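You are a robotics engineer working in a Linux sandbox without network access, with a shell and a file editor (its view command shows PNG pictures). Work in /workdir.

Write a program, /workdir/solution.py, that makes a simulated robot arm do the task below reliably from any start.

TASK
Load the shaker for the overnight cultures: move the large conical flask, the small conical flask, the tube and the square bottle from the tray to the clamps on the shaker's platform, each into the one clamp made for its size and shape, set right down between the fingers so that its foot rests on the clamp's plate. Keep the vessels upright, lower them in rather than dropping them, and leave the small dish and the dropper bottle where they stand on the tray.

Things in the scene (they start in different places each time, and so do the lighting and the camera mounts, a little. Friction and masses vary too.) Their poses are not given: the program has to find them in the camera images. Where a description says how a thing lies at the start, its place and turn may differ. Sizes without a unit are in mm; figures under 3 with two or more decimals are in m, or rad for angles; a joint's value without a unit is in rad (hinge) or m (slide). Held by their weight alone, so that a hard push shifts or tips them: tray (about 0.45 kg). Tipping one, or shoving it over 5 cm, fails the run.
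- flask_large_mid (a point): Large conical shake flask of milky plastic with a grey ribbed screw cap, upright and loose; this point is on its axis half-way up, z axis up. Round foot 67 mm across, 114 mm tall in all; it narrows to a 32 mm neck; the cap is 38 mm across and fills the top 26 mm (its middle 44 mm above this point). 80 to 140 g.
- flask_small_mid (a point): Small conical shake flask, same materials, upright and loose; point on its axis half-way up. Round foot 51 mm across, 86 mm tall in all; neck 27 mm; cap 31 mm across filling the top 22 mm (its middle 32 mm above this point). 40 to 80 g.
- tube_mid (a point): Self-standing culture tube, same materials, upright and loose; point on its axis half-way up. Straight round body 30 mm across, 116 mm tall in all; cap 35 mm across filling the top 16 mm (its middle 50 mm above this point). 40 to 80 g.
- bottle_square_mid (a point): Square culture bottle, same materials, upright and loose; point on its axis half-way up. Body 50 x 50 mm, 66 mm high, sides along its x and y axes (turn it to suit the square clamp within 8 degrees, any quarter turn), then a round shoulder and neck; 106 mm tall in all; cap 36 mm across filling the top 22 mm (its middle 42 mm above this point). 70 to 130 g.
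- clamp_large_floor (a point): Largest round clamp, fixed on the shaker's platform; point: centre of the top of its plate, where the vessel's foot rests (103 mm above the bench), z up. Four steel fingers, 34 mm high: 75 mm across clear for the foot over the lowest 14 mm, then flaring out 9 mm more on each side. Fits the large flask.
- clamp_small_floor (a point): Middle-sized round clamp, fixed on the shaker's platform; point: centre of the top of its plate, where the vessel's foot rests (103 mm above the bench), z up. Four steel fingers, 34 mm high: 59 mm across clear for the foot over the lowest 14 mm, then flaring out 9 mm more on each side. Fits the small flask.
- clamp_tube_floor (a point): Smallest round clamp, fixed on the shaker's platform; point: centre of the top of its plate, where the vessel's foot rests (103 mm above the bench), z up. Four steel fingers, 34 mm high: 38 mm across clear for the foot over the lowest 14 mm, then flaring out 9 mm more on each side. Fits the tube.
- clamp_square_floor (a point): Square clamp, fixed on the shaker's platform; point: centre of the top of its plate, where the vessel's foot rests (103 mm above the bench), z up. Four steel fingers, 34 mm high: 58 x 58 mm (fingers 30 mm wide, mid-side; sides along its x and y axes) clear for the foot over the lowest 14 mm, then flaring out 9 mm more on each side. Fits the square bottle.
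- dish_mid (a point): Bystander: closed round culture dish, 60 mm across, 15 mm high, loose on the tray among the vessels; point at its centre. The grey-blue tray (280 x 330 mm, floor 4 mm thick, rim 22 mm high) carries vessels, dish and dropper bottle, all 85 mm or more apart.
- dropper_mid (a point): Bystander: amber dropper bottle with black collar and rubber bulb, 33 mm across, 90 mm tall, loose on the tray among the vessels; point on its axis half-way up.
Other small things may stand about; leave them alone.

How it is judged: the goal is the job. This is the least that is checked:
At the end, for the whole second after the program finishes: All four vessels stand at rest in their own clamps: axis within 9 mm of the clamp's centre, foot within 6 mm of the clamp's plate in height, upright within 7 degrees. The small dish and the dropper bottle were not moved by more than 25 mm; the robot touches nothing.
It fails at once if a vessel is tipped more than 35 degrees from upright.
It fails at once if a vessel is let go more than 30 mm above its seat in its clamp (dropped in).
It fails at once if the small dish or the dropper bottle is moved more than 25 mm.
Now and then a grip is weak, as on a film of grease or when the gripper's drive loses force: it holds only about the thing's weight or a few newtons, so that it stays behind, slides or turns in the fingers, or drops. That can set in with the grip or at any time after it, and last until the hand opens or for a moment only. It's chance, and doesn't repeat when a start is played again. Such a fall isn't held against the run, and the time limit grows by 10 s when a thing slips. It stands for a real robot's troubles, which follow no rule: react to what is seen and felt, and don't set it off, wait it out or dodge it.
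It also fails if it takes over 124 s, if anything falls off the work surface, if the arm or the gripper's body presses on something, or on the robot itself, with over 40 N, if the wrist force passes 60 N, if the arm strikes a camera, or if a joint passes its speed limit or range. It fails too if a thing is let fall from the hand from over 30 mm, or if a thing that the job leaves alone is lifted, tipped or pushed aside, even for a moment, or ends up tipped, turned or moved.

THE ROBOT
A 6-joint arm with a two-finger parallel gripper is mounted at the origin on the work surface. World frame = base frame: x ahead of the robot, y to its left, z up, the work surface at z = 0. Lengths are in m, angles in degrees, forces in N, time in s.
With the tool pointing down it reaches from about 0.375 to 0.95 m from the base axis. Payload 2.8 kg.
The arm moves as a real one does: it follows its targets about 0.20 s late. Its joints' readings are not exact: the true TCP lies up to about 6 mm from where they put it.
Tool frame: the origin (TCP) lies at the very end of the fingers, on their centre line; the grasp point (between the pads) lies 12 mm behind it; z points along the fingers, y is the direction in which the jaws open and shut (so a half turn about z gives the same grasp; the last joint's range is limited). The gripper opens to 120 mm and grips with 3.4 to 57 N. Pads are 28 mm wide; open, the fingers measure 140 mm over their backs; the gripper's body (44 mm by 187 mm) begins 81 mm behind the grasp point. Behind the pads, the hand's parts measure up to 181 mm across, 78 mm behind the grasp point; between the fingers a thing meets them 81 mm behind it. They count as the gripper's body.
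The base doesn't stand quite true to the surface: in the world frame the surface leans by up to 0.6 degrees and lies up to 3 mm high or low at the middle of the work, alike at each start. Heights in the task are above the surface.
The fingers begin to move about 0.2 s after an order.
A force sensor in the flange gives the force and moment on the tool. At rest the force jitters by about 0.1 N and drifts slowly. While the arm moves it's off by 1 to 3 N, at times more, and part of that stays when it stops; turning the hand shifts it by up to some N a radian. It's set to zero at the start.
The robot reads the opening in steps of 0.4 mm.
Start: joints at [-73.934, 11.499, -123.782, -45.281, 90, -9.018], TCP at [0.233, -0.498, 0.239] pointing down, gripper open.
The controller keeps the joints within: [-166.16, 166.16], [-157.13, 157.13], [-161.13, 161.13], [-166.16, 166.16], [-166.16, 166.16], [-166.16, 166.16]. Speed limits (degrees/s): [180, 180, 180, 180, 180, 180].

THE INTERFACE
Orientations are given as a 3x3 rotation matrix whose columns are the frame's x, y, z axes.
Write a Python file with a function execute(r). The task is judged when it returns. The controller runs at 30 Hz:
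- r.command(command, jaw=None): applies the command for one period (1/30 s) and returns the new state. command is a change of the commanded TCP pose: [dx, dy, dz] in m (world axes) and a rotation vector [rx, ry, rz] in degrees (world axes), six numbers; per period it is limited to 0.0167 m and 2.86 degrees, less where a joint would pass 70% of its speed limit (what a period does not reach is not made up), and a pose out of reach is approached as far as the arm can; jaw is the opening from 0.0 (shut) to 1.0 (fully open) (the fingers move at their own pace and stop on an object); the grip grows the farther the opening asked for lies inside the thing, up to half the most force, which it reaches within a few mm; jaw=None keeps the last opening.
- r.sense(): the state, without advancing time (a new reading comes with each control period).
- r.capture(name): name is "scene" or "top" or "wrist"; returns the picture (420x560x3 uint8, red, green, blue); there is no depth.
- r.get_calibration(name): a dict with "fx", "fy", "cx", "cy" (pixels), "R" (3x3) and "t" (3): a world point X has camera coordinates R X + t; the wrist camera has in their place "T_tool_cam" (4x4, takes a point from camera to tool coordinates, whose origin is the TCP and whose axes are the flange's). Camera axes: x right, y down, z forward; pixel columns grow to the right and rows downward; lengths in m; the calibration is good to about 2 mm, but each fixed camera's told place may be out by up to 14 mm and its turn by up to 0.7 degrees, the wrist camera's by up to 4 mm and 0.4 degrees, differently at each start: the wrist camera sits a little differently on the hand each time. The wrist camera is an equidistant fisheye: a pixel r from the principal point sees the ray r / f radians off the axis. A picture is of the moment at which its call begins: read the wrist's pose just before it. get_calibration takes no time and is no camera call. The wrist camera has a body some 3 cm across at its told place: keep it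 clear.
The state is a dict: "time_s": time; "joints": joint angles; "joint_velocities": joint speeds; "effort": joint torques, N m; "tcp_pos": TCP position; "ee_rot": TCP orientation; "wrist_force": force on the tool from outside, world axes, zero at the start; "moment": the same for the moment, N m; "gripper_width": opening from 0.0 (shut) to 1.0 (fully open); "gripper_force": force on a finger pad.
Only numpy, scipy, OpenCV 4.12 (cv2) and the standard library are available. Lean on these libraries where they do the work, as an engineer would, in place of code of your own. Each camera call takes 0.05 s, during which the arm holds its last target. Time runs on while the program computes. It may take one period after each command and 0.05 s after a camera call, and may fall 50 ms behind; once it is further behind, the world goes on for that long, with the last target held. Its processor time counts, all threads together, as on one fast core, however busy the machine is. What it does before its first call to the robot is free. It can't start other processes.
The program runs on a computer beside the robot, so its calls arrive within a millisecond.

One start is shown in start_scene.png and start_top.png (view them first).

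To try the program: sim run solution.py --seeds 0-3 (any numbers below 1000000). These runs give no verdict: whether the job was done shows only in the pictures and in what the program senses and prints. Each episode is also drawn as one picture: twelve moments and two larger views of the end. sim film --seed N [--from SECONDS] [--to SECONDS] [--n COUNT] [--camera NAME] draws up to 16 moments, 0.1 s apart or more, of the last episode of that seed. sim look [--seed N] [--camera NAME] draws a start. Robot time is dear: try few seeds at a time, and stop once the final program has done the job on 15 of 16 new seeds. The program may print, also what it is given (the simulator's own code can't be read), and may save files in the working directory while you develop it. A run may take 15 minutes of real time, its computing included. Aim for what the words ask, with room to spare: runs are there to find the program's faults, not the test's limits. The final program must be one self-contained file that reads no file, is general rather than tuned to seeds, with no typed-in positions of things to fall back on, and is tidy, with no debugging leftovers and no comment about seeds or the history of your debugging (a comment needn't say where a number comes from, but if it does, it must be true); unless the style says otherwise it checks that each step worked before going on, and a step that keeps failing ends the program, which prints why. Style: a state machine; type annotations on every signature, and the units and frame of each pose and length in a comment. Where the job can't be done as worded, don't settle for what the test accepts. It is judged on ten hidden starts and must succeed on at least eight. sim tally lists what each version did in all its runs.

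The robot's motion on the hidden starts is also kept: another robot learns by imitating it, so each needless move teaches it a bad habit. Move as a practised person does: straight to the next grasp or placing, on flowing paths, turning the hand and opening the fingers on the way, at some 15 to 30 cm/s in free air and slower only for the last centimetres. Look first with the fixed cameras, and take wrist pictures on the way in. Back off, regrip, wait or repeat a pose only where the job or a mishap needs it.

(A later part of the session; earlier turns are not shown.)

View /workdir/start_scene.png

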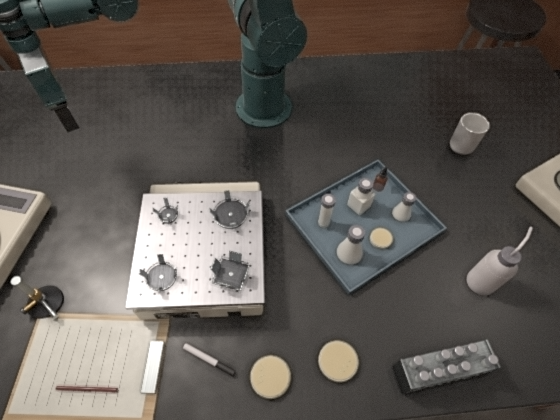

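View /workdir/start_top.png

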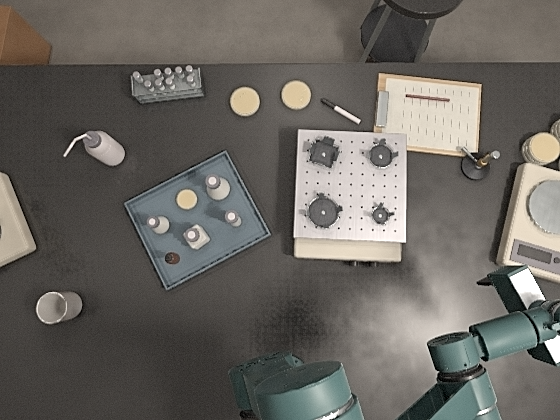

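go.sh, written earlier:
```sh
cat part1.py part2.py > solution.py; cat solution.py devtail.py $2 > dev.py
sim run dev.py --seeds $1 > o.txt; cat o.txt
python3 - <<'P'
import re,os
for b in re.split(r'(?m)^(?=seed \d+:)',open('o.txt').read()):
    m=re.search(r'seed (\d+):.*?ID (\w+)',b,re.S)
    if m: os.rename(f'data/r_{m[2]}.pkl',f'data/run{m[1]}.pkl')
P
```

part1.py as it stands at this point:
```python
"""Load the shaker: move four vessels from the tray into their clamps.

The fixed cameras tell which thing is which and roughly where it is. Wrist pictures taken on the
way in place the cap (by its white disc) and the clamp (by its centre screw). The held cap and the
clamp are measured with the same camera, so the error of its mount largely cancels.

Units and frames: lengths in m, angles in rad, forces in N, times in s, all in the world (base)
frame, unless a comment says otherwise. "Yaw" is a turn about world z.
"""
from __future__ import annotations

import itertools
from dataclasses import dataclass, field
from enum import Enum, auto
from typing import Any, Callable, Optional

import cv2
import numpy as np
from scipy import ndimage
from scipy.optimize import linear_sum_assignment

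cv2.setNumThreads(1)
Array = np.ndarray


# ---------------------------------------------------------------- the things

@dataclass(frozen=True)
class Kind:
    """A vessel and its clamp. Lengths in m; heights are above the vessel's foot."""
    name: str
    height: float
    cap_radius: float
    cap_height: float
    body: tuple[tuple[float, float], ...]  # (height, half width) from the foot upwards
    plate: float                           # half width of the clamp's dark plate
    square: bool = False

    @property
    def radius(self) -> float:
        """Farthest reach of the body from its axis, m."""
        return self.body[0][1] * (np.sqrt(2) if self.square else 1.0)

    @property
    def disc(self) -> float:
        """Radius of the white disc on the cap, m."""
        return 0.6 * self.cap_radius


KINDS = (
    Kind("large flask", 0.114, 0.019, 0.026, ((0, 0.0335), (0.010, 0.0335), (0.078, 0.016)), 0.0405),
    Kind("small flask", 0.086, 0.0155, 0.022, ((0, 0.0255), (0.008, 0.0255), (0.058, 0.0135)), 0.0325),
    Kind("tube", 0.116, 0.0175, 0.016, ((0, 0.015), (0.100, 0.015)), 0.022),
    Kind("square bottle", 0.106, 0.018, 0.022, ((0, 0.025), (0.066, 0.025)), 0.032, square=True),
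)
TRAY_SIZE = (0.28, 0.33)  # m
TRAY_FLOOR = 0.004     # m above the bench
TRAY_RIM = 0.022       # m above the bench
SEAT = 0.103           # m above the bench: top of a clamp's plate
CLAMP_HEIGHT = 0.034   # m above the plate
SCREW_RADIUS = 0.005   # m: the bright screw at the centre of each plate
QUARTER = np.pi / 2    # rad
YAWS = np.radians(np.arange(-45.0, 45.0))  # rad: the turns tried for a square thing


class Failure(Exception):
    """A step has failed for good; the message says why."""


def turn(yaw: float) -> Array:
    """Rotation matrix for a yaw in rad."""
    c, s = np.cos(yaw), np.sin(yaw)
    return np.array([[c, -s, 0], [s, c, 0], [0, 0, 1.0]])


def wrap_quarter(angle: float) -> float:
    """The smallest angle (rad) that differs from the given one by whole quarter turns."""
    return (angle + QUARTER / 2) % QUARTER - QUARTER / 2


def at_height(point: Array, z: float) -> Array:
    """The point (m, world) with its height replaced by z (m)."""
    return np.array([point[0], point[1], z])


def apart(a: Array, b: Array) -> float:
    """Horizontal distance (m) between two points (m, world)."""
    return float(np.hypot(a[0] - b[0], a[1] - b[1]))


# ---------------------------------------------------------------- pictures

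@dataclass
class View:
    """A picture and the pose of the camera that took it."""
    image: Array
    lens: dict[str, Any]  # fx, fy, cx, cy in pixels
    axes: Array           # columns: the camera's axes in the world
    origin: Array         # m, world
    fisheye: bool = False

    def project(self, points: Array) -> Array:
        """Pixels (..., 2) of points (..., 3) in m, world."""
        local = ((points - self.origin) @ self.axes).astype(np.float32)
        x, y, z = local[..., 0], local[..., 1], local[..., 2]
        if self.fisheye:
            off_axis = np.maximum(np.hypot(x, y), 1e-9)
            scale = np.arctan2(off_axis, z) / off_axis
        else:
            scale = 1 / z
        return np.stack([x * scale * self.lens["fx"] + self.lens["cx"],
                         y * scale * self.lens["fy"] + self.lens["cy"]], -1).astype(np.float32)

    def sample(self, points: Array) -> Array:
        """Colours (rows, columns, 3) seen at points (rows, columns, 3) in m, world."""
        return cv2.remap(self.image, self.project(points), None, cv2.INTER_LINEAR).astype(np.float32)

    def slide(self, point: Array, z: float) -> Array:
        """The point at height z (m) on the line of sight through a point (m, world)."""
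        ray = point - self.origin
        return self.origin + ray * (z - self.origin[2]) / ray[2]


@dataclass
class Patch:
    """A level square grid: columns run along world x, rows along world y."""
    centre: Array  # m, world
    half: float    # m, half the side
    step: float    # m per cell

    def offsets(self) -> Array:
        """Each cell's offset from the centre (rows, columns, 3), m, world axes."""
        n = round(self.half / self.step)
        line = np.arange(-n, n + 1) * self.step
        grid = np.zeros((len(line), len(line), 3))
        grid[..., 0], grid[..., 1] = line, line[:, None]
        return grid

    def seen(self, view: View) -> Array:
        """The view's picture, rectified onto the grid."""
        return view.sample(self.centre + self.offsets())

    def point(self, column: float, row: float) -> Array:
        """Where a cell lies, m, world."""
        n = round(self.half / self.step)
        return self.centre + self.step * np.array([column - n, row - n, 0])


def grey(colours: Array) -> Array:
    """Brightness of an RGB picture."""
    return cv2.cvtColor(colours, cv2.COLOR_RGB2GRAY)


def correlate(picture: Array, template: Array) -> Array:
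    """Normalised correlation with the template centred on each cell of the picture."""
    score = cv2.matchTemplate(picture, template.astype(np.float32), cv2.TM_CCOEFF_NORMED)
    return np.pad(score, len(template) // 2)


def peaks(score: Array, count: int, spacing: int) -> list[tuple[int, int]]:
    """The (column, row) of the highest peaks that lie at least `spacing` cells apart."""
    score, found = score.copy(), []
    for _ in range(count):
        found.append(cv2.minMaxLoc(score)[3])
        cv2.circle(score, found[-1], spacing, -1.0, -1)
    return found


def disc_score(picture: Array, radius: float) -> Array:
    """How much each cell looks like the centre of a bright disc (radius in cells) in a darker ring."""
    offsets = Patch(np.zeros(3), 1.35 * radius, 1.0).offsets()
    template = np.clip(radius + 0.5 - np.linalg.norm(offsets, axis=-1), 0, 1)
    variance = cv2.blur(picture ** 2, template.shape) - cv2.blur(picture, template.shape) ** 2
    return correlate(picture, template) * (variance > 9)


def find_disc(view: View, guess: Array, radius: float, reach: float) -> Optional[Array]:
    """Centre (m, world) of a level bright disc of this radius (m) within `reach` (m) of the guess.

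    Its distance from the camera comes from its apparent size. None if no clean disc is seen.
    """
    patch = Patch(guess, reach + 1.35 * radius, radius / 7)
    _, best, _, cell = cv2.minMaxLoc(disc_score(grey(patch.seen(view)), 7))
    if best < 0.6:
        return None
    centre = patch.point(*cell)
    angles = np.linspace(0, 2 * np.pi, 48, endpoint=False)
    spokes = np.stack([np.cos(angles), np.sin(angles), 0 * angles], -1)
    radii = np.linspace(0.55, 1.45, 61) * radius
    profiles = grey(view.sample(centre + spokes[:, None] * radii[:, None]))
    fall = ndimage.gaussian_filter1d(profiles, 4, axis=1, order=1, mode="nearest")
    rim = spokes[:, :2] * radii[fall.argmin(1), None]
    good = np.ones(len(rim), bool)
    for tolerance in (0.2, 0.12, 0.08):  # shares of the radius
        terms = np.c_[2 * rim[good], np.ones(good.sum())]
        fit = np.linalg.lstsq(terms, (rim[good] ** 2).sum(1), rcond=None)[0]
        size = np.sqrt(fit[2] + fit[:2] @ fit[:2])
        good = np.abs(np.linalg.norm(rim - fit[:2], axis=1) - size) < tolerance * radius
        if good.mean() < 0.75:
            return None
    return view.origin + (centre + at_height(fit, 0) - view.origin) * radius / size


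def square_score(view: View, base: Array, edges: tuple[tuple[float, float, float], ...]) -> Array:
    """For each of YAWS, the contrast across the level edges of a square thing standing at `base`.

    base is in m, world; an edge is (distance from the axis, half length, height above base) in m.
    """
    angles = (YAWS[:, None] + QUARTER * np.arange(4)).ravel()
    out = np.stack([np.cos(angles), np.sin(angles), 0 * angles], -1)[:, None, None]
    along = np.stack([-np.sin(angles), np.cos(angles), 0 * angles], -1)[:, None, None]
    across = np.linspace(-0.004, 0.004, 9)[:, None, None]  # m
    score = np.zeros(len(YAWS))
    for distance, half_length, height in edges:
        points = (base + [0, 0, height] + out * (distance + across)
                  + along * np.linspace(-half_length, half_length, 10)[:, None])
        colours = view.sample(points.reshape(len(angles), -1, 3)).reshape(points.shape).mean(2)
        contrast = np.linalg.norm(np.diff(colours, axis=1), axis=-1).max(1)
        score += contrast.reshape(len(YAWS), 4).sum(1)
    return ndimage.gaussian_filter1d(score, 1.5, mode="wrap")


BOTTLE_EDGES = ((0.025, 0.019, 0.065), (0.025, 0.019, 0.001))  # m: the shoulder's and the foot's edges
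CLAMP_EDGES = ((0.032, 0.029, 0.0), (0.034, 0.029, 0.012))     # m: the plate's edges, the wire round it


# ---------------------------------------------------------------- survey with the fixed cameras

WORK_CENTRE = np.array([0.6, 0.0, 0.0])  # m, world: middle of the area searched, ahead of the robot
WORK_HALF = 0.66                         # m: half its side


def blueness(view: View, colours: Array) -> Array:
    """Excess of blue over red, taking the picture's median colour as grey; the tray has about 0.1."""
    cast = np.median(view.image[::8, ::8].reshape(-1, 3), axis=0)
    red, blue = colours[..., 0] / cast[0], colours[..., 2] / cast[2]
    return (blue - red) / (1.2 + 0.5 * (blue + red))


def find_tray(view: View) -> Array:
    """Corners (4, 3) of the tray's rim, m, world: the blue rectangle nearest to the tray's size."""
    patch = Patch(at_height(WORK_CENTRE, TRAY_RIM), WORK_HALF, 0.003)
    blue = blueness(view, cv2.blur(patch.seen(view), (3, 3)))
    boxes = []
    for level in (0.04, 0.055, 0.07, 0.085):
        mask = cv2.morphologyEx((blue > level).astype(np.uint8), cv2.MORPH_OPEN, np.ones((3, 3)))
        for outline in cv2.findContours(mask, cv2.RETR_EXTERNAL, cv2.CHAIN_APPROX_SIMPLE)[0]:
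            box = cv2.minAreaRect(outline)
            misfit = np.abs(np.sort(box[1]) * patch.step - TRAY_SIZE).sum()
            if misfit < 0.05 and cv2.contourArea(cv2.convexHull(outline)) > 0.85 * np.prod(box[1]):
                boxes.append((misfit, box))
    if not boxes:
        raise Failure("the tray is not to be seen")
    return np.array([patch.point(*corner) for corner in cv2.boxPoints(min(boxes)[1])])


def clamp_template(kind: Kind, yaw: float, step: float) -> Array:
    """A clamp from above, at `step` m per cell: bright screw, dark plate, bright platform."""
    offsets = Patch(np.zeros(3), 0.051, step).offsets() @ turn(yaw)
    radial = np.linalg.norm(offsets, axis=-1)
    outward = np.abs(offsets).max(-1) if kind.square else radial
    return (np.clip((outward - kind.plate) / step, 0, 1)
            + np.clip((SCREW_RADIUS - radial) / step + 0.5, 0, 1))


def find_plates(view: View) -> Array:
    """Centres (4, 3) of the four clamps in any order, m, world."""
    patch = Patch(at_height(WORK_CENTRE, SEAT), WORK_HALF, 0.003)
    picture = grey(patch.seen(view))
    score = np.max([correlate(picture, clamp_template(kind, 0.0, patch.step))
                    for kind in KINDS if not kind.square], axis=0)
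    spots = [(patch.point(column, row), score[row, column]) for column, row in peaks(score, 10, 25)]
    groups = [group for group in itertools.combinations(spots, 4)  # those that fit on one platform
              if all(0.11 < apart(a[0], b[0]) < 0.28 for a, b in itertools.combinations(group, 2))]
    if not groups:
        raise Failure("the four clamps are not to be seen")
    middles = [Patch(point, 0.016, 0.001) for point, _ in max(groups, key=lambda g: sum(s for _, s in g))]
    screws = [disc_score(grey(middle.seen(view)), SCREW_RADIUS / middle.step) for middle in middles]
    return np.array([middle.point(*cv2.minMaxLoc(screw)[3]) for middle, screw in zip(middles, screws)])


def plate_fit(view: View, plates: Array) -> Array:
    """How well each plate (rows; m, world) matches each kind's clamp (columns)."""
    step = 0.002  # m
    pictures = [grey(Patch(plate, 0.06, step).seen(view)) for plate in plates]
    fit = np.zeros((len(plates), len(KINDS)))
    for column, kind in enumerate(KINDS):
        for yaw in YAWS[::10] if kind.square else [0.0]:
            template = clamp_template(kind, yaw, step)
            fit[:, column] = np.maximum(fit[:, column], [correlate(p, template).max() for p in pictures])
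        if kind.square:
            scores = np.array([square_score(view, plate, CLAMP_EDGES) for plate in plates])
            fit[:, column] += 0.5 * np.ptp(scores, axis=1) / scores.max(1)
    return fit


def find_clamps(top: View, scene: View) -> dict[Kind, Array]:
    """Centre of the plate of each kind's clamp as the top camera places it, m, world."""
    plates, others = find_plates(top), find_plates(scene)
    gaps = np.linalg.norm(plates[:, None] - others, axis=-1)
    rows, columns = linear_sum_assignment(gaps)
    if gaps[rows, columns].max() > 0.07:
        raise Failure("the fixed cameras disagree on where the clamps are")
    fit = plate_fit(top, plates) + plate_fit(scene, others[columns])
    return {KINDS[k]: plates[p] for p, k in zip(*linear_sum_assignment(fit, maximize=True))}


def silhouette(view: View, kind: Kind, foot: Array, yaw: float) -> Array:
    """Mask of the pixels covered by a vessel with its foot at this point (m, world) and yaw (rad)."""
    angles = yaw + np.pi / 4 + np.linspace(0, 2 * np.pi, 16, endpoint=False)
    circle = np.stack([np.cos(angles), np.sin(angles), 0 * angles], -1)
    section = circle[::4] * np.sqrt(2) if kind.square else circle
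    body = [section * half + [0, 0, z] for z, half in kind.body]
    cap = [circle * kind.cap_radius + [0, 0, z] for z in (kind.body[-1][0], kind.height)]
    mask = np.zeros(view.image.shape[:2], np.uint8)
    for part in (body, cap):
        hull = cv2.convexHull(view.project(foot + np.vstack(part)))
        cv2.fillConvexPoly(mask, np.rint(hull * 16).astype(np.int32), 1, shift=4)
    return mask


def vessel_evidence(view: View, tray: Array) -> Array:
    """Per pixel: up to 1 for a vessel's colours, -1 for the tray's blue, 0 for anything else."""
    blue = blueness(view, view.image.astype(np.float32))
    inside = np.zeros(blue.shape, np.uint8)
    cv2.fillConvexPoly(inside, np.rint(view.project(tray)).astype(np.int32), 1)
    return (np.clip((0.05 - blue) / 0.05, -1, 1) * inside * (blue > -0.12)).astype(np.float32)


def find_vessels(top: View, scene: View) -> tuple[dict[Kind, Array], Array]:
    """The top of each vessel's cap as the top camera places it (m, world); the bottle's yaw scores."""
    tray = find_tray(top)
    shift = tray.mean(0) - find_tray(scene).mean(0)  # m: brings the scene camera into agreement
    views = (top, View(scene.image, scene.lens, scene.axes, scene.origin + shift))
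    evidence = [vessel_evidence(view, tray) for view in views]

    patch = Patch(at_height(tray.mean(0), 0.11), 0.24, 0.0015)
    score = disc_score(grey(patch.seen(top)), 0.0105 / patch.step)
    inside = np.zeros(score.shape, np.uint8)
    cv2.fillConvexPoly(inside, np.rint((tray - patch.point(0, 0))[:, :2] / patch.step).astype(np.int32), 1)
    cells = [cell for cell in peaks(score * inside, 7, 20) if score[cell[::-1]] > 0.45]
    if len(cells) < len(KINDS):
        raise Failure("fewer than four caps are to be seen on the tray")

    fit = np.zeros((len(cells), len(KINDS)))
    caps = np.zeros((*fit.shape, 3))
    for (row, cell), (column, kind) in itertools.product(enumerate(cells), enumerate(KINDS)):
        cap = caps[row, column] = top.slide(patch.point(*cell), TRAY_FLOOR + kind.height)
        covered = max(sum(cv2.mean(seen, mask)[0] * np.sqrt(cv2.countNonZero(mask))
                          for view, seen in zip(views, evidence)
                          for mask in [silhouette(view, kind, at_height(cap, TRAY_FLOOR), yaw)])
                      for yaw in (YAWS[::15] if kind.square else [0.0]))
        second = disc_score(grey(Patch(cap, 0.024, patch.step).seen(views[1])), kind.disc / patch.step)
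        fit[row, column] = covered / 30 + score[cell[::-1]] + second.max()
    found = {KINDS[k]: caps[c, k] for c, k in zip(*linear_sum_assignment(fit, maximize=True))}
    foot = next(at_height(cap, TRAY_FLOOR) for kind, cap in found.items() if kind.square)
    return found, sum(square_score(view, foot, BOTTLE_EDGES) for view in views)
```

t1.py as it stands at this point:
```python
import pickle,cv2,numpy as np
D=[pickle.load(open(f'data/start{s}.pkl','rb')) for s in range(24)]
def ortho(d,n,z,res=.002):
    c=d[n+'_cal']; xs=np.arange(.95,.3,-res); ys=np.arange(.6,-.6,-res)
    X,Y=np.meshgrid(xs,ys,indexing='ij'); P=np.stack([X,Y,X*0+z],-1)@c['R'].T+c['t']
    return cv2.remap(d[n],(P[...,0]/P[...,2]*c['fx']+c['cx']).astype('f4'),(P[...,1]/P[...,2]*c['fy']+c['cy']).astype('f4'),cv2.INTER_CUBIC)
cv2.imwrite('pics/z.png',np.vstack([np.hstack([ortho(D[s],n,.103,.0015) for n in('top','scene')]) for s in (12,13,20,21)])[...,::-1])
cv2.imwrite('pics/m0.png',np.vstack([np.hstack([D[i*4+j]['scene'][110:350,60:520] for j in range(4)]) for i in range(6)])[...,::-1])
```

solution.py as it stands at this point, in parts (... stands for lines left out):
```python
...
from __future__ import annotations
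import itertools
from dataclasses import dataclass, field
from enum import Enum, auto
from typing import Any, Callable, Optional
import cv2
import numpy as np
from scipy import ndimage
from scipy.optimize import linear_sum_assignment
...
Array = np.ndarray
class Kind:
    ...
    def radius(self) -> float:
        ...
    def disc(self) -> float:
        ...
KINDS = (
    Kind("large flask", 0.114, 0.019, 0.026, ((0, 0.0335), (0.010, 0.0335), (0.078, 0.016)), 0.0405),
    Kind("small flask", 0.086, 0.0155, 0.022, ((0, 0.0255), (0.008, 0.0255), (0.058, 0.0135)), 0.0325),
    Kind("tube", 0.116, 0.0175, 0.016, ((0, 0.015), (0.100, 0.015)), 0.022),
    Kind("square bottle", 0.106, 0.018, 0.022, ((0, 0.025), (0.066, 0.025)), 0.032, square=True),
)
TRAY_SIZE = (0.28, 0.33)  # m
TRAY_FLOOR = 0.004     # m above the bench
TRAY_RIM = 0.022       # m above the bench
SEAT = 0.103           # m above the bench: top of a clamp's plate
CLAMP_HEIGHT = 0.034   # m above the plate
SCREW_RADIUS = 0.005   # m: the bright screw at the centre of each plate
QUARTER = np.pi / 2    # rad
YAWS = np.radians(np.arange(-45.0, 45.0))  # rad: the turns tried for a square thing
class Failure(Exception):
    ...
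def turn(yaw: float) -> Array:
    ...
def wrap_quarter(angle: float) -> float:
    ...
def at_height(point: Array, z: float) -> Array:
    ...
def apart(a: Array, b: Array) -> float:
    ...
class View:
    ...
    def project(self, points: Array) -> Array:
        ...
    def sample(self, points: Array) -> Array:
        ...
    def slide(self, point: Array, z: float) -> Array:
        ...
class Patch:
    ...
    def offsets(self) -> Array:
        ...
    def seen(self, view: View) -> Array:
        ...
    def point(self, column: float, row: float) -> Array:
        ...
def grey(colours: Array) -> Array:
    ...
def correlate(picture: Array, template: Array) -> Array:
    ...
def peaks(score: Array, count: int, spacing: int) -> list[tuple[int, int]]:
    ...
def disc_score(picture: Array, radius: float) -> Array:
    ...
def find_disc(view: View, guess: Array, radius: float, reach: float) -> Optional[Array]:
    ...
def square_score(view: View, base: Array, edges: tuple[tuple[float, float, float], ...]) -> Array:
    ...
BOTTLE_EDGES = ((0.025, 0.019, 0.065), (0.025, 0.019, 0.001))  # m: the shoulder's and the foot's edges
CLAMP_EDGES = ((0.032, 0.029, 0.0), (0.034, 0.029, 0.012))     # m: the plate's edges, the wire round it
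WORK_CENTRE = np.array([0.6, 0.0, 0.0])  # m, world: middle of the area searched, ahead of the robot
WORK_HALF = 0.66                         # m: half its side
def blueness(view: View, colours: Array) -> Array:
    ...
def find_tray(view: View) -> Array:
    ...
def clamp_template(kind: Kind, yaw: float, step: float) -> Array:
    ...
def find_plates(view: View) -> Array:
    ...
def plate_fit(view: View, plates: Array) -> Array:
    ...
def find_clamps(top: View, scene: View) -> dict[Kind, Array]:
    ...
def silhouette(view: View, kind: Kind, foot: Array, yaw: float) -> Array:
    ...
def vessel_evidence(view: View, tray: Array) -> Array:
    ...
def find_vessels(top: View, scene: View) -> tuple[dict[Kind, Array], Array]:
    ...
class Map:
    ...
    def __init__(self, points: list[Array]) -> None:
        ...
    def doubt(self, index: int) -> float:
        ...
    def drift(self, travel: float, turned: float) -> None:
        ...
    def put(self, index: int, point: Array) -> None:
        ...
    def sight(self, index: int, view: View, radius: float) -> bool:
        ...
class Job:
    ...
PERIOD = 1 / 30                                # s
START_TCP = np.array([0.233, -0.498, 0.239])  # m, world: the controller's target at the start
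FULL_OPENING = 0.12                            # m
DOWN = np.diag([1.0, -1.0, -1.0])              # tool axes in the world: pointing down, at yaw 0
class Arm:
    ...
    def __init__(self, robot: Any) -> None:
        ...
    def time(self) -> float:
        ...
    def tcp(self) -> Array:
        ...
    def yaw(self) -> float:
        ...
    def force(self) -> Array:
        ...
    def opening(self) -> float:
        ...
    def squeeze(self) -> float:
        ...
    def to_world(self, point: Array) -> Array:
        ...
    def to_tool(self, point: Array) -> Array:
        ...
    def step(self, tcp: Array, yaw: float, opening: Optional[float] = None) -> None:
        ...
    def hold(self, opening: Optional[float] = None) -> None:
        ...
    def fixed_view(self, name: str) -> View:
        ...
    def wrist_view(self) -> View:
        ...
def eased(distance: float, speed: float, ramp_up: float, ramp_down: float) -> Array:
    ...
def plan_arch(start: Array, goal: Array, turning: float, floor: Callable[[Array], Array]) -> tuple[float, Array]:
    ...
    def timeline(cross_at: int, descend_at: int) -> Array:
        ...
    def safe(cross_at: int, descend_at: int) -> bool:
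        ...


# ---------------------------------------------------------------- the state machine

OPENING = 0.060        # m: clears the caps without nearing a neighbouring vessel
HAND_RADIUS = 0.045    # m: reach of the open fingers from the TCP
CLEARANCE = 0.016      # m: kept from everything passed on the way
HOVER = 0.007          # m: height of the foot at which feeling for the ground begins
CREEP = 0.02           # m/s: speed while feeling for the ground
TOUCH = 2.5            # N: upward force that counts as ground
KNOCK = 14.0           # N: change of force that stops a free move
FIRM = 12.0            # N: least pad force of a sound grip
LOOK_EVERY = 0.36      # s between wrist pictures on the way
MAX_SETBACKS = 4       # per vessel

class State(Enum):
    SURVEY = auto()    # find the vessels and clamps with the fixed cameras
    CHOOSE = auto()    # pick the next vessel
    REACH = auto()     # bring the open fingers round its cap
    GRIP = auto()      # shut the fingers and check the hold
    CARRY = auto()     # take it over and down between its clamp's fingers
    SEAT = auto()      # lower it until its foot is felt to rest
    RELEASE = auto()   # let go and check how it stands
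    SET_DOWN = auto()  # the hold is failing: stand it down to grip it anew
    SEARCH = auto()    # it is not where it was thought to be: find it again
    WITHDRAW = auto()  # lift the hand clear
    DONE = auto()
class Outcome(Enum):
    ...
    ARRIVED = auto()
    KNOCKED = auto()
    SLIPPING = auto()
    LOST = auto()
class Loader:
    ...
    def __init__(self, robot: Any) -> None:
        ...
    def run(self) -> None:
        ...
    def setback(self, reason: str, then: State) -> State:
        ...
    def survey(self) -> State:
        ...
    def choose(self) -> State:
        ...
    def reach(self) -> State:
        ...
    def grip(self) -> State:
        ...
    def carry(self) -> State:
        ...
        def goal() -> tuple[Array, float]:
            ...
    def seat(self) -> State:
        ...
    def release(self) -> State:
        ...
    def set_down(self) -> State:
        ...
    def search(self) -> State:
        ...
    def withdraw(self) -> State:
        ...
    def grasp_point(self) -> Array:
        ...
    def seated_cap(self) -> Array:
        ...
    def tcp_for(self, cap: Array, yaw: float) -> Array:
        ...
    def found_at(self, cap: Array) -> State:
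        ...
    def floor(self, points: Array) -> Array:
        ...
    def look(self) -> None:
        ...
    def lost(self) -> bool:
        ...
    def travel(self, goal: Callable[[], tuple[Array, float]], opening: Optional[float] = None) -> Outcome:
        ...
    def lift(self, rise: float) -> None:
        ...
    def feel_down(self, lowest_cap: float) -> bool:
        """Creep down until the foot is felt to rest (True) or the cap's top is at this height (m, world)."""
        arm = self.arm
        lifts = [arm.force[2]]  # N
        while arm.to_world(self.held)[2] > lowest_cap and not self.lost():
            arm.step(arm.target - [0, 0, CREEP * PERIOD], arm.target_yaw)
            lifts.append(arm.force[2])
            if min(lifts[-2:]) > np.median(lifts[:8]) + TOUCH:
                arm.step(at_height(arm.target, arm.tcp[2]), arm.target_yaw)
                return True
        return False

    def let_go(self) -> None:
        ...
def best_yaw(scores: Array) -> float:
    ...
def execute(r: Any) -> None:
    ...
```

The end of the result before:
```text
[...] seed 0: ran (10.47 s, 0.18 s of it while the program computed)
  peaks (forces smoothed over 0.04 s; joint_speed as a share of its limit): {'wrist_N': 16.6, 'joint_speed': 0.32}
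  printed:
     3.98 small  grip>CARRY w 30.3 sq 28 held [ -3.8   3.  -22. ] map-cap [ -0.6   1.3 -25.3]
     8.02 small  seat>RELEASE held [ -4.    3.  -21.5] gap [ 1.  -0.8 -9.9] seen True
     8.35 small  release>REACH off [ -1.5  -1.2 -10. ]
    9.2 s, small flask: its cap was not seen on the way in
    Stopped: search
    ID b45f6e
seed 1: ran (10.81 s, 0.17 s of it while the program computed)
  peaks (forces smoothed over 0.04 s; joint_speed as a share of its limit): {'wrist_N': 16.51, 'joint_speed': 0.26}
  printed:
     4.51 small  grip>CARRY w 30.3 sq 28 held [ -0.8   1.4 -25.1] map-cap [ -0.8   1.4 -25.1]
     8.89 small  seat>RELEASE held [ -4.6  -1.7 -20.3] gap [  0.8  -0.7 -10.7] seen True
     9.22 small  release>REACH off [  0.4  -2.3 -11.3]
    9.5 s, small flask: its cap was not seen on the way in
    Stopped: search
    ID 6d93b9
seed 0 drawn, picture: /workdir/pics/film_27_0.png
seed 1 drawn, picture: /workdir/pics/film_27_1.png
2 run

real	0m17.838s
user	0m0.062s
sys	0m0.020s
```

```bash
cd /workdir; cat > t6.py <<'E'
import pickle,sys,numpy as np
np.set_printoptions(precision=3,suppress=True,linewidth=220)
for s in sys.argv[1:]:
    L=pickle.load(open(f'data/run{s}.pkl','rb'));G=[]
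    for k,g,rad,o,p in L['sight']:
        for gr in G:
            if gr[0]==rad and np.linalg.norm(gr[1]-g)<.025: gr[2].append((k,o,p));break
        else: G.append((rad,g,[(k,o,p)]))
    for rad,g,S in G:
        n=len(S);S=[x for x in S if x[2] is not None]
        if len(S)<4 or np.ptp([x[1][1] for x in S])<.08: continue
        A=[np.eye(3)-np.outer(d,d) for k,o,p in S for d in [(p-o)/np.linalg.norm(p-o)]]
        X=np.linalg.solve(sum(A),sum(a@o for a,(k,o,p) in zip(A,S)))
        print(s,round(rad*1e3,1),f'{len(S)}/{n}',X*1e3,'res',round(np.sqrt(np.mean([np.sum((a@(X-o))**2) for a,(k,o,p) in zip(A,S)]))*1e3,2),' '.join(f'{np.linalg.norm(X-o)*100:.0f}:{np.linalg.norm(X-o)/np.linalg.norm(p-o):.3f}' for k,o,p in S[:14]))
L=pickle.load(open(f'data/run0.pkl','rb'))
for c,j,s in L['log']:
    if 7.3<s['time_s']<8.4 or 3.5<s['time_s']<4.2: print(round(s['time_s'],2),round(c[2]*1e3,1),round(s['tcp_pos'][2]*1e3,1),s['wrist_force'].round(1),round(s['gripper_width']*120,1),round(s['gripper_force'],1))
E
python3 t6.py 0 1
```

```text
0 9.3 7/7 [480.098  80.893  96.576] res 2.62 38:0.909 32:0.905 25:0.906 19:0.901 15:0.902 15:0.903 16:0.966
0 5.0 5/6 [ 447.559 -115.534  104.497] res 1.19 30:0.998 31:0.989 36:1.011 35:1.019 38:1.008
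0 10.5 8/8 [521.616 192.91  122.904] res 0.72 35:0.916 25:0.907 16:0.900 13:0.891 14:0.892 21:0.906 29:0.906 36:0.893
0 10.8 9/9 [573.874  94.656 112.827] res 0.57 32:0.918 23:0.914 16:0.907 11:0.903 13:0.903 21:0.912 27:0.919 31:0.920 36:0.898
0 5.0 5/5 [ 595.274 -119.774  102.289] res 0.27 32:0.984 34:0.982 30:0.957 29:0.968 31:0.964
1 9.3 4/7 [565.464 202.916  92.954] res 0.67 36:0.918 32:0.911 25:0.912 19:0.909
1 5.0 5/5 [ 581.444 -124.568  102.512] res 0.98 33:0.984 38:0.985 36:0.999 31:0.979 29:0.975
1 11.4 5/6 [508.431 284.941 120.509] res 0.53 33:0.923 25:0.917 24:0.917 30:0.917 34:0.921
1 10.5 6/6 [609.707 351.672 121.537] res 0.47 36:0.909 26:0.912 17:0.909 15:0.907 23:0.909 31:0.909
3.52 -0.8 72.7 [-5.8 -3.1 -0.6] 60.2 0.0
3.55 -0.6 69.8 [-6.  -3.1 -0.8] 60.2 0.0
3.58 -0.4 67.7 [-5.5 -3.2  0.3] 60.2 0.0
3.62 0.0 65.8 [-6.  -4.2 -0.8] 60.2 0.0
3.65 0.0 64.1 [-6.  -2.7 -0.3] 60.2 0.0
3.68 0.0 62.8 [-5.7 -2.6  0.2] 60.2 0.0
3.72 0.0 61.9 [-5.7 -3.2 -0.3] 60.2 0.0
3.75 0.0 61.2 [-5.8 -2.8 -0.7] 60.2 0.0
3.78 0.0 60.6 [-5.7 -3.6  0.3] 60.2 0.0
3.82 0.0 60.3 [-5.1 -3.4  0.5] 56.8 0.0
3.85 0.0 60.0 [-5.9 -3.3  0.6] 50.5 0.0
3.88 0.0 59.8 [-5.6 -3.5  0.4] 42.2 0.0
3.92 0.0 59.6 [-5.7 -2.9 -0. ] 33.6 0.0
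3.95 0.0 59.6 [-6.3 -2.5  1.4] 30.3 28.5
3.98 0.0 59.5 [-6.4 -2.5  1.7] 30.3 28.5
4.07 0.0 59.5 [-6.5 -1.7  3.3] 30.3 28.5
4.1 0.1 59.5 [-6.5 -2.   3.1] 30.3 28.5
4.18 2.2 59.5 [-6.4 -1.7  3.7] 30.3 28.5
7.32 -0.7 166.1 [-5.4 -3.6 -0.3] 30.3 28.5
7.35 -0.7 165.4 [-5.3 -3.5  0.3] 30.3 28.5
7.38 -0.7 164.7 [-5.5 -3.9  0.5] 30.3 28.5
7.42 -0.7 164.2 [-6.8 -3.9  0.7] 30.3 28.5
7.45 -0.7 163.5 [-5.6 -4.2 -0.2] 30.3 28.5
7.48 -0.7 162.6 [-5.3 -4.  -0.1] 30.3 28.5
7.52 -0.7 161.9 [-5.3 -3.8  0.1] 30.3 28.5
7.55 -0.7 161.2 [-5.5 -3.5  0.3] 30.3 28.5
7.58 -0.7 160.5 [-5.1 -3.9 -0.1] 30.3 28.5
7.62 -0.7 159.8 [-5.4 -3.9  0.1] 30.3 28.5
7.65 -0.7 159.1 [-5.6 -4.3  0.2] 30.3 28.5
7.68 -0.7 158.4 [-6.  -4.1  0.3] 30.3 28.5
7.72 -0.7 157.7 [-5.3 -3.9 -0.2] 30.3 28.5
7.75 -0.7 157.1 [-5.7 -4.  -0.1] 30.3 28.5
7.78 -0.7 156.3 [-5.4 -3.5 -0.5] 30.3 28.5
7.82 -0.7 155.7 [-5.5 -4.4  0.2] 30.3 28.5
7.85 -0.7 155.0 [-5.3 -4.4  0.4] 30.3 28.5
7.88 -0.7 154.3 [-5.7 -4.5  0.8] 30.3 28.5
7.92 -0.7 153.6 [-5.5 -3.4  0.3] 30.3 28.5
7.95 -0.7 153.2 [-9.2 -3.2  7.1] 30.3 28.5
7.98 -0.7 153.3 [-9.8 -2.3  7.3] 30.3 28.5
8.02 4.4 153.4 [-11.7  -1.   11.5] 30.3 28.5
8.05 0.0 153.4 [-13.    1.2  14.6] 30.3 28.5
8.08 0.0 153.4 [-12.8   0.9  14.9] 30.3 28.5
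8.12 0.0 153.4 [-13.1   0.8  14.5] 30.3 28.5
8.15 0.0 153.4 [-12.9   0.8  14.5] 30.3 28.5
8.18 0.0 153.4 [-12.8   0.5  14.4] 30.3 28.5
8.22 0.0 153.4 [-13.1   0.5  14.7] 30.3 28.5
8.25 0.0 152.6 [-4.8 -4.   1.8] 33.6 0.0
8.28 0.0 151.0 [-5.6 -2.8 -0.8] 40.0 0.0
8.32 0.0 150.6 [-6.8 -2.8 -0.7] 47.8 0.0
8.35 0.0 151.6 [-5.8 -3.9  0.5] 54.2 0.0
```

```bash
cd /workdir; sed -i 's/return 0.6 \* self.cap_radius/return 0.55 * self.cap_radius/' part1.py
python3 - <<'E'
s=open('part2.py').read()
s=s.replace("HOVER = 0.007","HOVER = 0.004").replace("CREEP = 0.02 ","CREEP = 0.012").replace("if min(lifts[-2:]) >","if lifts[-1] >").replace("at_height(arm.target, arm.tcp[2])","at_height(arm.target, arm.tcp[2] + 0.001)")
open('part2.py','w').write(s)
E
bash go.sh 0-3
```

```text
seed 0: ran (20.35 s, 0.17 s of it while the program computed)
  peaks (forces smoothed over 0.04 s; joint_speed as a share of its limit): {'wrist_N': 5.29, 'joint_speed': 0.32}
  printed:
     3.95 small  grip>CARRY w 30.3 sq 28 held [  1.3   1.5 -27.5] map-cap [ -0.3  -0.1 -25.2]
     7.58 small  seat>RELEASE held [  1.1   1.4 -27.3] gap [ 1.1 -0.6 -1.4] seen True
     7.92 small  release>CHOOSE off [ 1.3 -0.8 -1.7]
    11.38 large  grip>CARRY w 37.4 sq 28 held [  0.8   1.4 -29.6] map-cap [ -1.   -0.6 -26.7]
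    15.17 large  seat>RELEASE held [  1.1   1.1 -30.1] gap [ 0.8 -0.5  0.9] seen True
    15.47 large  release>CHOOSE off [ 0.4 -1.6  0.1]
    18.43 square grip>CARRY w 35.5 sq 28 held [  1.1   1.4 -26.9] map-cap [ -0.1  -0.4 -25.4] yaws [13. 13. -7.]
    19.1 s, square bottle: it slipped out of the fingers
    Stopped: search
    ID b45f6e
seed 1: ran (35.03 s, 0.17 s of it while the program computed)
  peaks (forces smoothed over 0.04 s; joint_speed as a share of its limit): {'wrist_N': 5.95, 'joint_speed': 0.26}
  printed:
     4.53 small  grip>CARRY w 30.3 sq 28 held [  0.9  -2.7 -26.7] map-cap [ -0.3  -0.  -25.4]
     8.44 small  seat>RELEASE held [  0.8  -2.7 -26.5] gap [ 0.7 -0.5 -1. ] seen True
     8.78 small  release>CHOOSE off [ 1.6 -2.4 -1.8]
    12.81 square grip>CARRY w 35.5 sq 28 held [  1.   -2.6 -26.9] map-cap [ -0.2  -0.2 -25.3] yaws [-6. -5. 25.]
    17.43 square seat>RELEASE held [  1.8  -2.7 -27.9] gap [ 0.6 -0.3 -1.1] seen True
    17.73 square release>CHOOSE off [ 1.4 -2.5 -2.3]
    21.32 large  grip>CARRY w 37.4 sq 28 held [ -0.3  -0.3 -27.2] map-cap [ -0.3  -0.3 -27.2]
    24.96 large  seat>RELEASE held [  1.5  -2.7 -29.4] gap [ 1.  -0.3  0.8] seen True
    25.26 large  release>CHOOSE off [ 2.  -1.9  0.2]
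    28.66 tube   grip>CARRY w 34.4 sq 28 held [  0.6  -2.6 -24. ] map-cap [ -0.1  -0.4 -22.3]
    32.54 tube   seat>RELEASE held [  0.9  -2.6 -24.4] gap [ 0.8 -0.3 -1.4] seen True
    32.88 tube   release>CHOOSE off [ 1.4 -2.6 -2.2]
    All four vessels stand in their clamps.
    ID 6d93b9
seed 2: ran (15.87 s, 0.19 s of it while the program computed)
  peaks (forces smoothed over 0.04 s; joint_speed as a share of its limit): {'wrist_N': 12.22, 'joint_speed': 0.29}
  printed:
     2.42 small  grip>CARRY w 30.3 sq 28 held [ -0.8   0.8 -25.6] map-cap [ -1.1  -0.1 -24.6]
     6.91 small  seat>RELEASE held [ -0.8   0.7 -25.8] gap [1.5 0.2 3.9] seen True
     7.24 small  release>CHOOSE off [2.2 1.3 3.6]
    10.64 large  grip>CARRY w 37.4 sq 28 held [ -0.4   0.6 -28.1] map-cap [ -1.1   0.5 -26.6]
    14.22 large  seat>RELEASE held [ -0.5   0.6 -27.9] gap [ 1.7 -2.4  4.2] seen False
    14.5 s, large flask: its cap was not seen after letting go
    14.53 large  release>SEARCH off [  11.1 -515.6  -98.7]
    Stopped: search
    ID 5aa1dc
seed 3: ran (21.71 s, 0.19 s of it while the program computed)
  peaks (forces smoothed over 0.04 s; joint_speed as a share of its limit): {'wrist_N': 5.93, 'joint_speed': 0.32}
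  printed:
     4.03 small  grip>CARRY w 30.3 sq 28 held [  0.7   0.3 -26.3] map-cap [ -0.2   0.2 -25.2]
     7.86 small  seat>RELEASE held [  0.7   0.3 -26.1] gap [ 1.  -0.5 -2.7] seen True
     8.19 small  release>CHOOSE off [ 1.3 -1.2 -3. ]
    11.76 large  grip>CARRY w 37.4 sq 28 held [  1.    0.3 -28.4] map-cap [ -0.1  -0.3 -27.3]
    15.96 large  seat>RELEASE held [  1.    0.2 -28.3] gap [ 0.6 -0.5 -1.3] seen True
    16.26 large  release>CHOOSE off [ 1.1 -1.2 -1.4]
    19.82 tube   grip>CARRY w 34.4 sq 29 held [  0.4   0.4 -22.9] map-cap [ -0.   -0.6 -22.5]
    20.4 s, tube: it slipped out of the fingers
    Stopped: search
    ID 02fac5
seed 0 drawn, picture: /workdir/pics/film_31_0.png
seed 1 drawn, picture: /workdir/pics/film_31_1.png
seed 2 drawn, picture: /workdir/pics/film_31_2.png
seed 3 drawn, picture: /workdir/pics/film_31_3.png
4 run
```

```bash
cd /workdir; cat > tl.py <<'E'
import pickle,sys,numpy as np
np.set_printoptions(precision=1,suppress=True,linewidth=220)
L=pickle.load(open(f'data/run{sys.argv[1]}.pkl','rb'))
for c,j,s in L['log']:
    if float(sys.argv[2])<s['time_s']<float(sys.argv[3]): print(round(s['time_s'],2),np.array(c[:3])*1e3,s['tcp_pos']*1e3,s['wrist_force'],round(s['gripper_width']*120,1),round(s['gripper_force'],1))
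E
python3 tl.py 0 18.35 19.2; echo; python3 tl.py 3 19.75 20.5
cat > tf.py <<'E'
import pickle,sys
from part1 import *
T=[]
for s in sys.argv[1:]:
    L=pickle.load(open(f'data/run{s}.pkl','rb'))
    for k,g,rad,o,p in L['sight']:
        n,st,im,c=L['pics'][k]
        if p is None and apart(g,st['tcp_pos'])<(.02 if rad>.006 else .2) and (rad>.006 or apart(g,st['tcp_pos'])>.06):
            v=View(im,c,st['ee_rot']@c['T_tool_cam'][:3,:3],o,True)
            t=Patch(g,.03,.03/70).seen(v).astype('u1');cv2.putText(t,f'{s} {st["time_s"]:.1f}',(2,12),0,.45,(255,0,0));T.append(t)
print(len(T));T=T[:96]
while len(T)%12:T.append(T[0]*0)
cv2.imwrite('pics/z.png',np.vstack([np.hstack(T[i:i+12]) for i in range(0,len(T),12)])[...,::-1])
E
python3 tf.py 0 1 2 3
```

View /workdir/pics/z.png

View /workdir/pics/film_31_1.png

```text
18.37 [0. 0. 0.] [574.9  93.5  85.9] [-6.1 -5.   0.6] 42.2 0.0
18.4 [0. 0. 0.] [575.   93.7  85.8] [-5.3 -4.3 -0.3] 35.5 28.6
18.43 [0. 0. 0.] [575.   93.6  85.7] [-6.4 -4.5  1.7] 35.5 28.4
18.52 [0. 0. 0.] [575.2  93.7  85.8] [-6.4 -4.6  2.4] 35.5 28.4
18.55 [0.  0.  0.1] [575.3  93.7  85.8] [-6.4 -4.3  2.8] 35.5 28.4
18.63 [0.  0.  2.2] [575.2  93.9  85.5] [-5.8 -4.   0. ] 35.9 5.9
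18.67 [0. 0. 2.] [575.1  93.8  85.4] [-6.3 -4.   0.2] 35.9 4.3
18.7 [0.  0.  2.9] [575.1  93.8  85.4] [-5.8 -3.9  0.2] 35.9 4.0
18.73 [0.  0.  3.8] [575.1  93.9  85.4] [-6.  -3.5  0.2] 35.9 3.9
18.77 [0.  0.  4.8] [575.   93.9  85.4] [-6.2 -3.7 -0.2] 35.9 3.9
18.8 [0.  0.  5.7] [574.7  93.8  85.6] [-5.8 -3.4 -0.8] 35.9 3.9
18.83 [0.  0.  6.6] [573.9  93.6  86.5] [-6.1 -3.6 -1.5] 35.9 3.9
18.87 [0.  0.  7.3] [573.5  93.7  88.9] [-5.8 -4.1 -1.8] 35.9 3.9
18.9 [0.  0.  7.9] [573.5  93.8  92.6] [-5.1 -3.6 -2. ] 35.9 3.9
18.93 [0.  0.  8.3] [573.6  93.7  97.3] [-5.8 -3.6 -1.9] 35.9 3.9
19.02 [ 0.  0. 15.] [574.4  93.8 112. ] [-5.9 -5.1 -1.1] 30.3 0.0
19.05 [ 0.   0.  14.6] [575.4  93.9 118.7] [-5.5 -4.   0.5] 27.3 0.0

19.76 [0. 0. 0.] [387.9 289.6 101.3] [-1.  -0.8 -0.1] 42.2 0.0
19.79 [0. 0. 0.] [388.  290.  101.3] [-1.2 -0.3 -0.3] 34.4 30.3
19.82 [0. 0. 0.] [388.2 290.1 101.2] [-1.  -0.1 -0.2] 34.4 28.5
19.91 [0. 0. 0.] [388.4 290.3 101.2] [-1.1 -0.3  1.2] 34.4 28.5
19.94 [0.  0.  0.1] [388.5 290.3 101.2] [-1.2 -0.4  1.8] 34.4 28.5
20.02 [0.  0.  2.2] [388.3 290.7 101.1] [-1.6  0.   1.3] 34.8 8.2
20.06 [0. 0. 2.] [388.3 290.6 101.1] [-1.9  0.2  0.8] 34.8 6.3
20.09 [0.  0.  2.9] [388.3 290.6 101. ] [-1.8 -0.1  0.5] 34.8 5.9
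20.12 [0.  0.  3.8] [388.2 290.6 101. ] [-1.6 -0.2  0.1] 34.8 5.8
20.16 [0.  0.  4.8] [388.2 290.6 101.1] [-1.3 -0.1 -0.7] 34.8 5.8
20.19 [0.  0.  5.7] [387.6 290.1 101.4] [-1.4 -0.8 -1.4] 34.8 5.7
20.23 [0.  0.  6.5] [386.9 289.7 102.7] [-2.2 -0.  -2.2] 34.8 5.7
20.26 [0.  0.  7.3] [386.5 289.7 105.1] [-1.4 -1.4 -2.6] 34.8 5.7
20.29 [0.  0.  7.8] [386.8 289.8 108.9] [-1.9  0.1 -2.6] 34.8 5.7
20.32 [0.  0.  8.2] [387.2 289.9 113.4] [-1.7 -0.1 -2.1] 34.8 5.7
20.41 [ 0. -0. 15.] [387.7 290.3 127.5] [-1.9 -1.1 -2. ] 27.7 0.0
40
```

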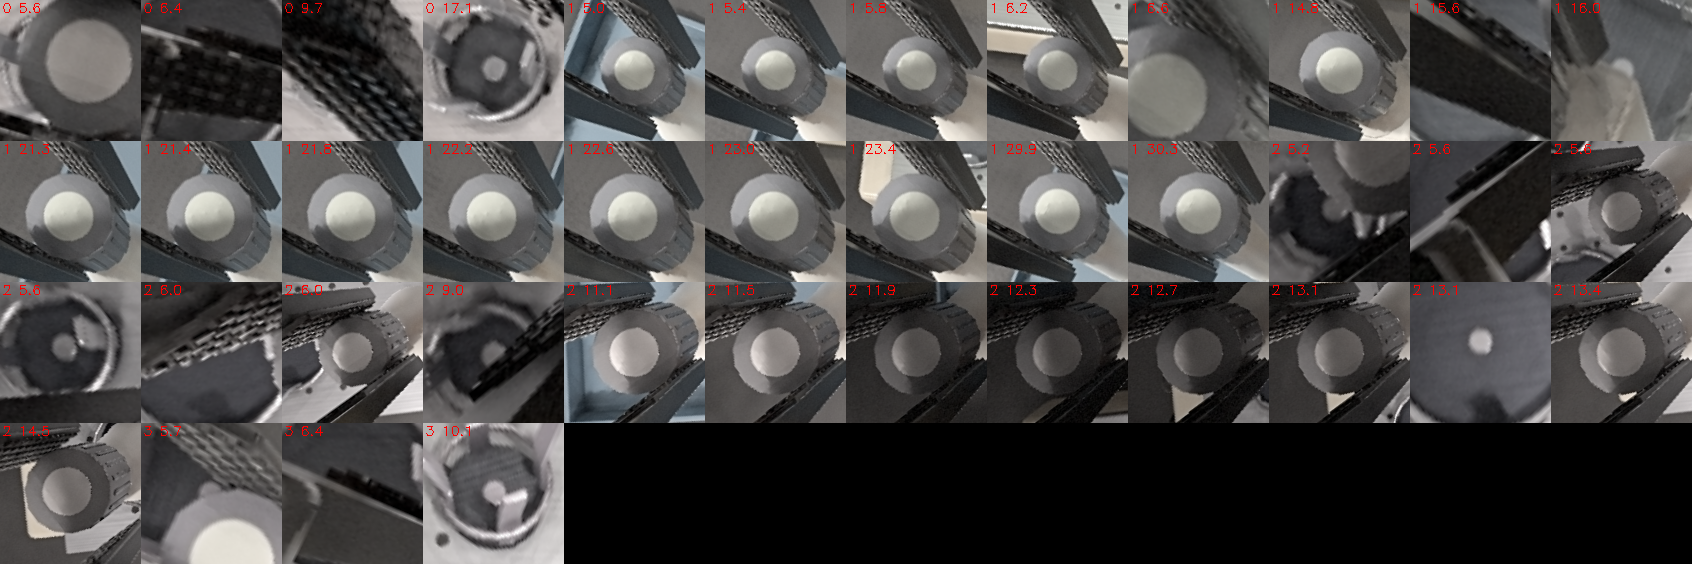

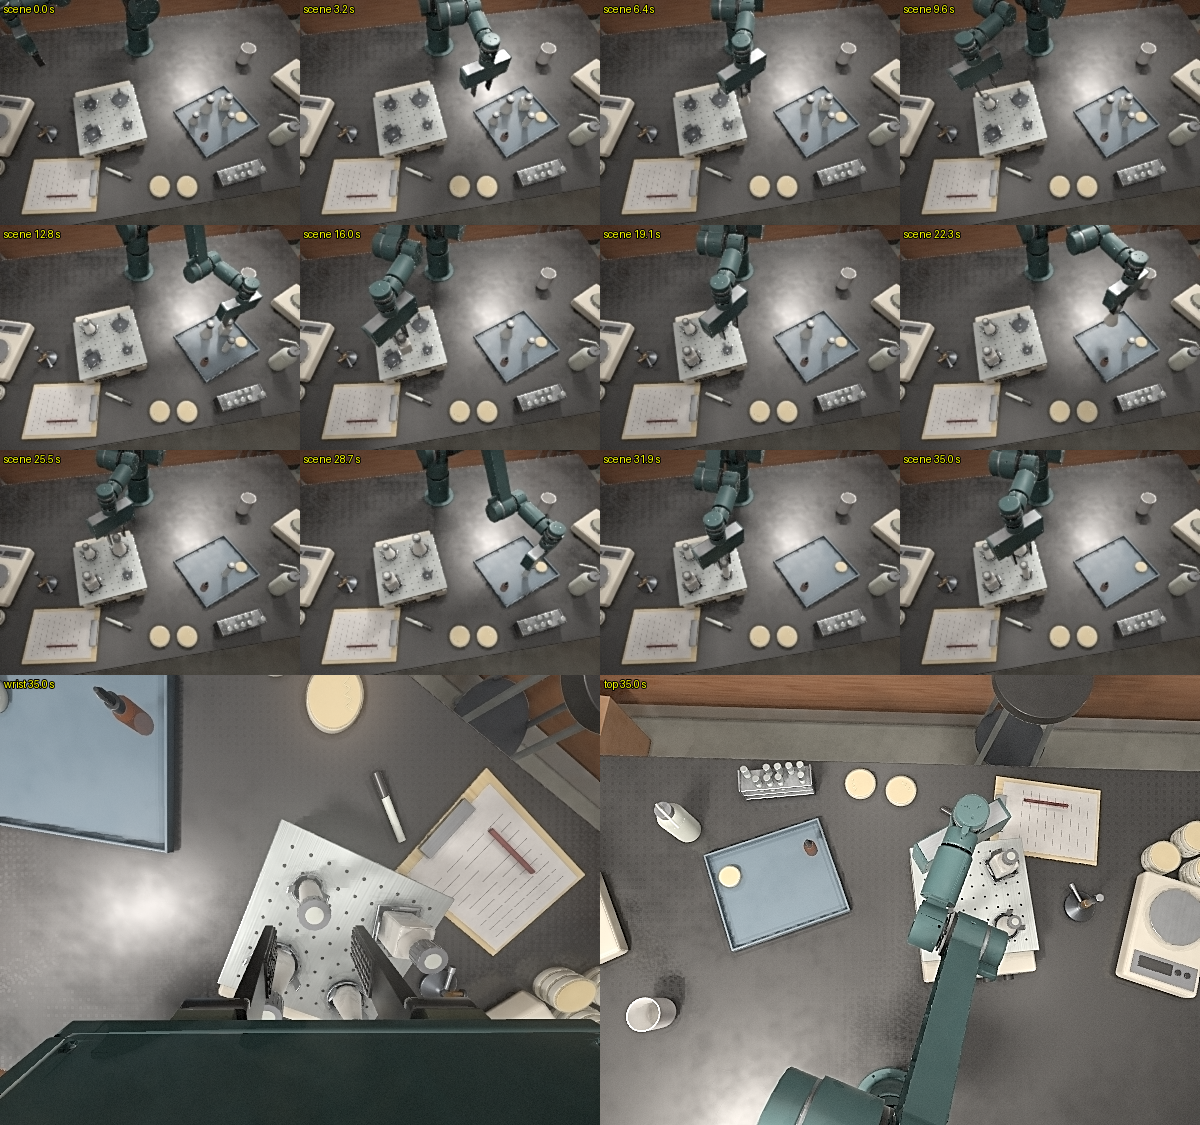

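```bash
cd /workdir; cat > t7.py <<'E'
import pickle,sys
src=open('part1.py').read().replace("    if best < 0.6:","    print('best',round(best,2),cell,end=' ')\n    if best < 0.6:").replace("        if good.mean()","        print(round(good.mean(),2),round(size/radius,2),end=' | ')\n        if good.mean()")
exec(src)
for s,ts in ((1,(5.0,21.3,22.6)),(2,(11.1,12.3,13.1,14.5)),(0,(17.1,))):
    L=pickle.load(open(f'data/run{s}.pkl','rb'))
    for k,g,rad,o,p in L['sight']:
        n,st,im,c=L['pics'][k]
        if p is None and round(st['time_s'],1) in ts:
            print('\n',s,st['time_s'],rad,end=' ');find_disc(View(im,c,st['ee_rot']@c['T_tool_cam'][:3,:3],o,True),g,rad,.012)
E
python3 t7.py
```

```text

 1 5.025 0.008525000000000001 best 0.66 (16, 14) 0.48 1.06 | 
 1 21.325 0.010450000000000001 best 0.73 (15, 15) 0.4 1.05 | 
 1 22.5917 0.010450000000000001 best 0.75 (13, 14) 0.54 1.05 | 
 2 11.1417 0.010450000000000001 best 0.65 (10, 20) 0.56 1.08 | 
 2 12.2917 0.010450000000000001 best 0.68 (12, 19) 0.52 1.02 | 
 2 13.0583 0.010450000000000001 best 0.69 (12, 19) 0.54 1.03 | 
 2 13.0583 0.005 best 0.94 (26, 19) 1.0 1.02 | 0.9 1.02 | 0.73 1.01 | 
 2 13.0583 0.005 best 0.43 (26, 25) 
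 2 14.525 0.010450000000000001 best 0.58 (16, 16) 
 0 17.1 0.005 best 0.95 (27, 25) 1.0 1.0 | 0.92 1.0 | 0.71 1.01 |
```

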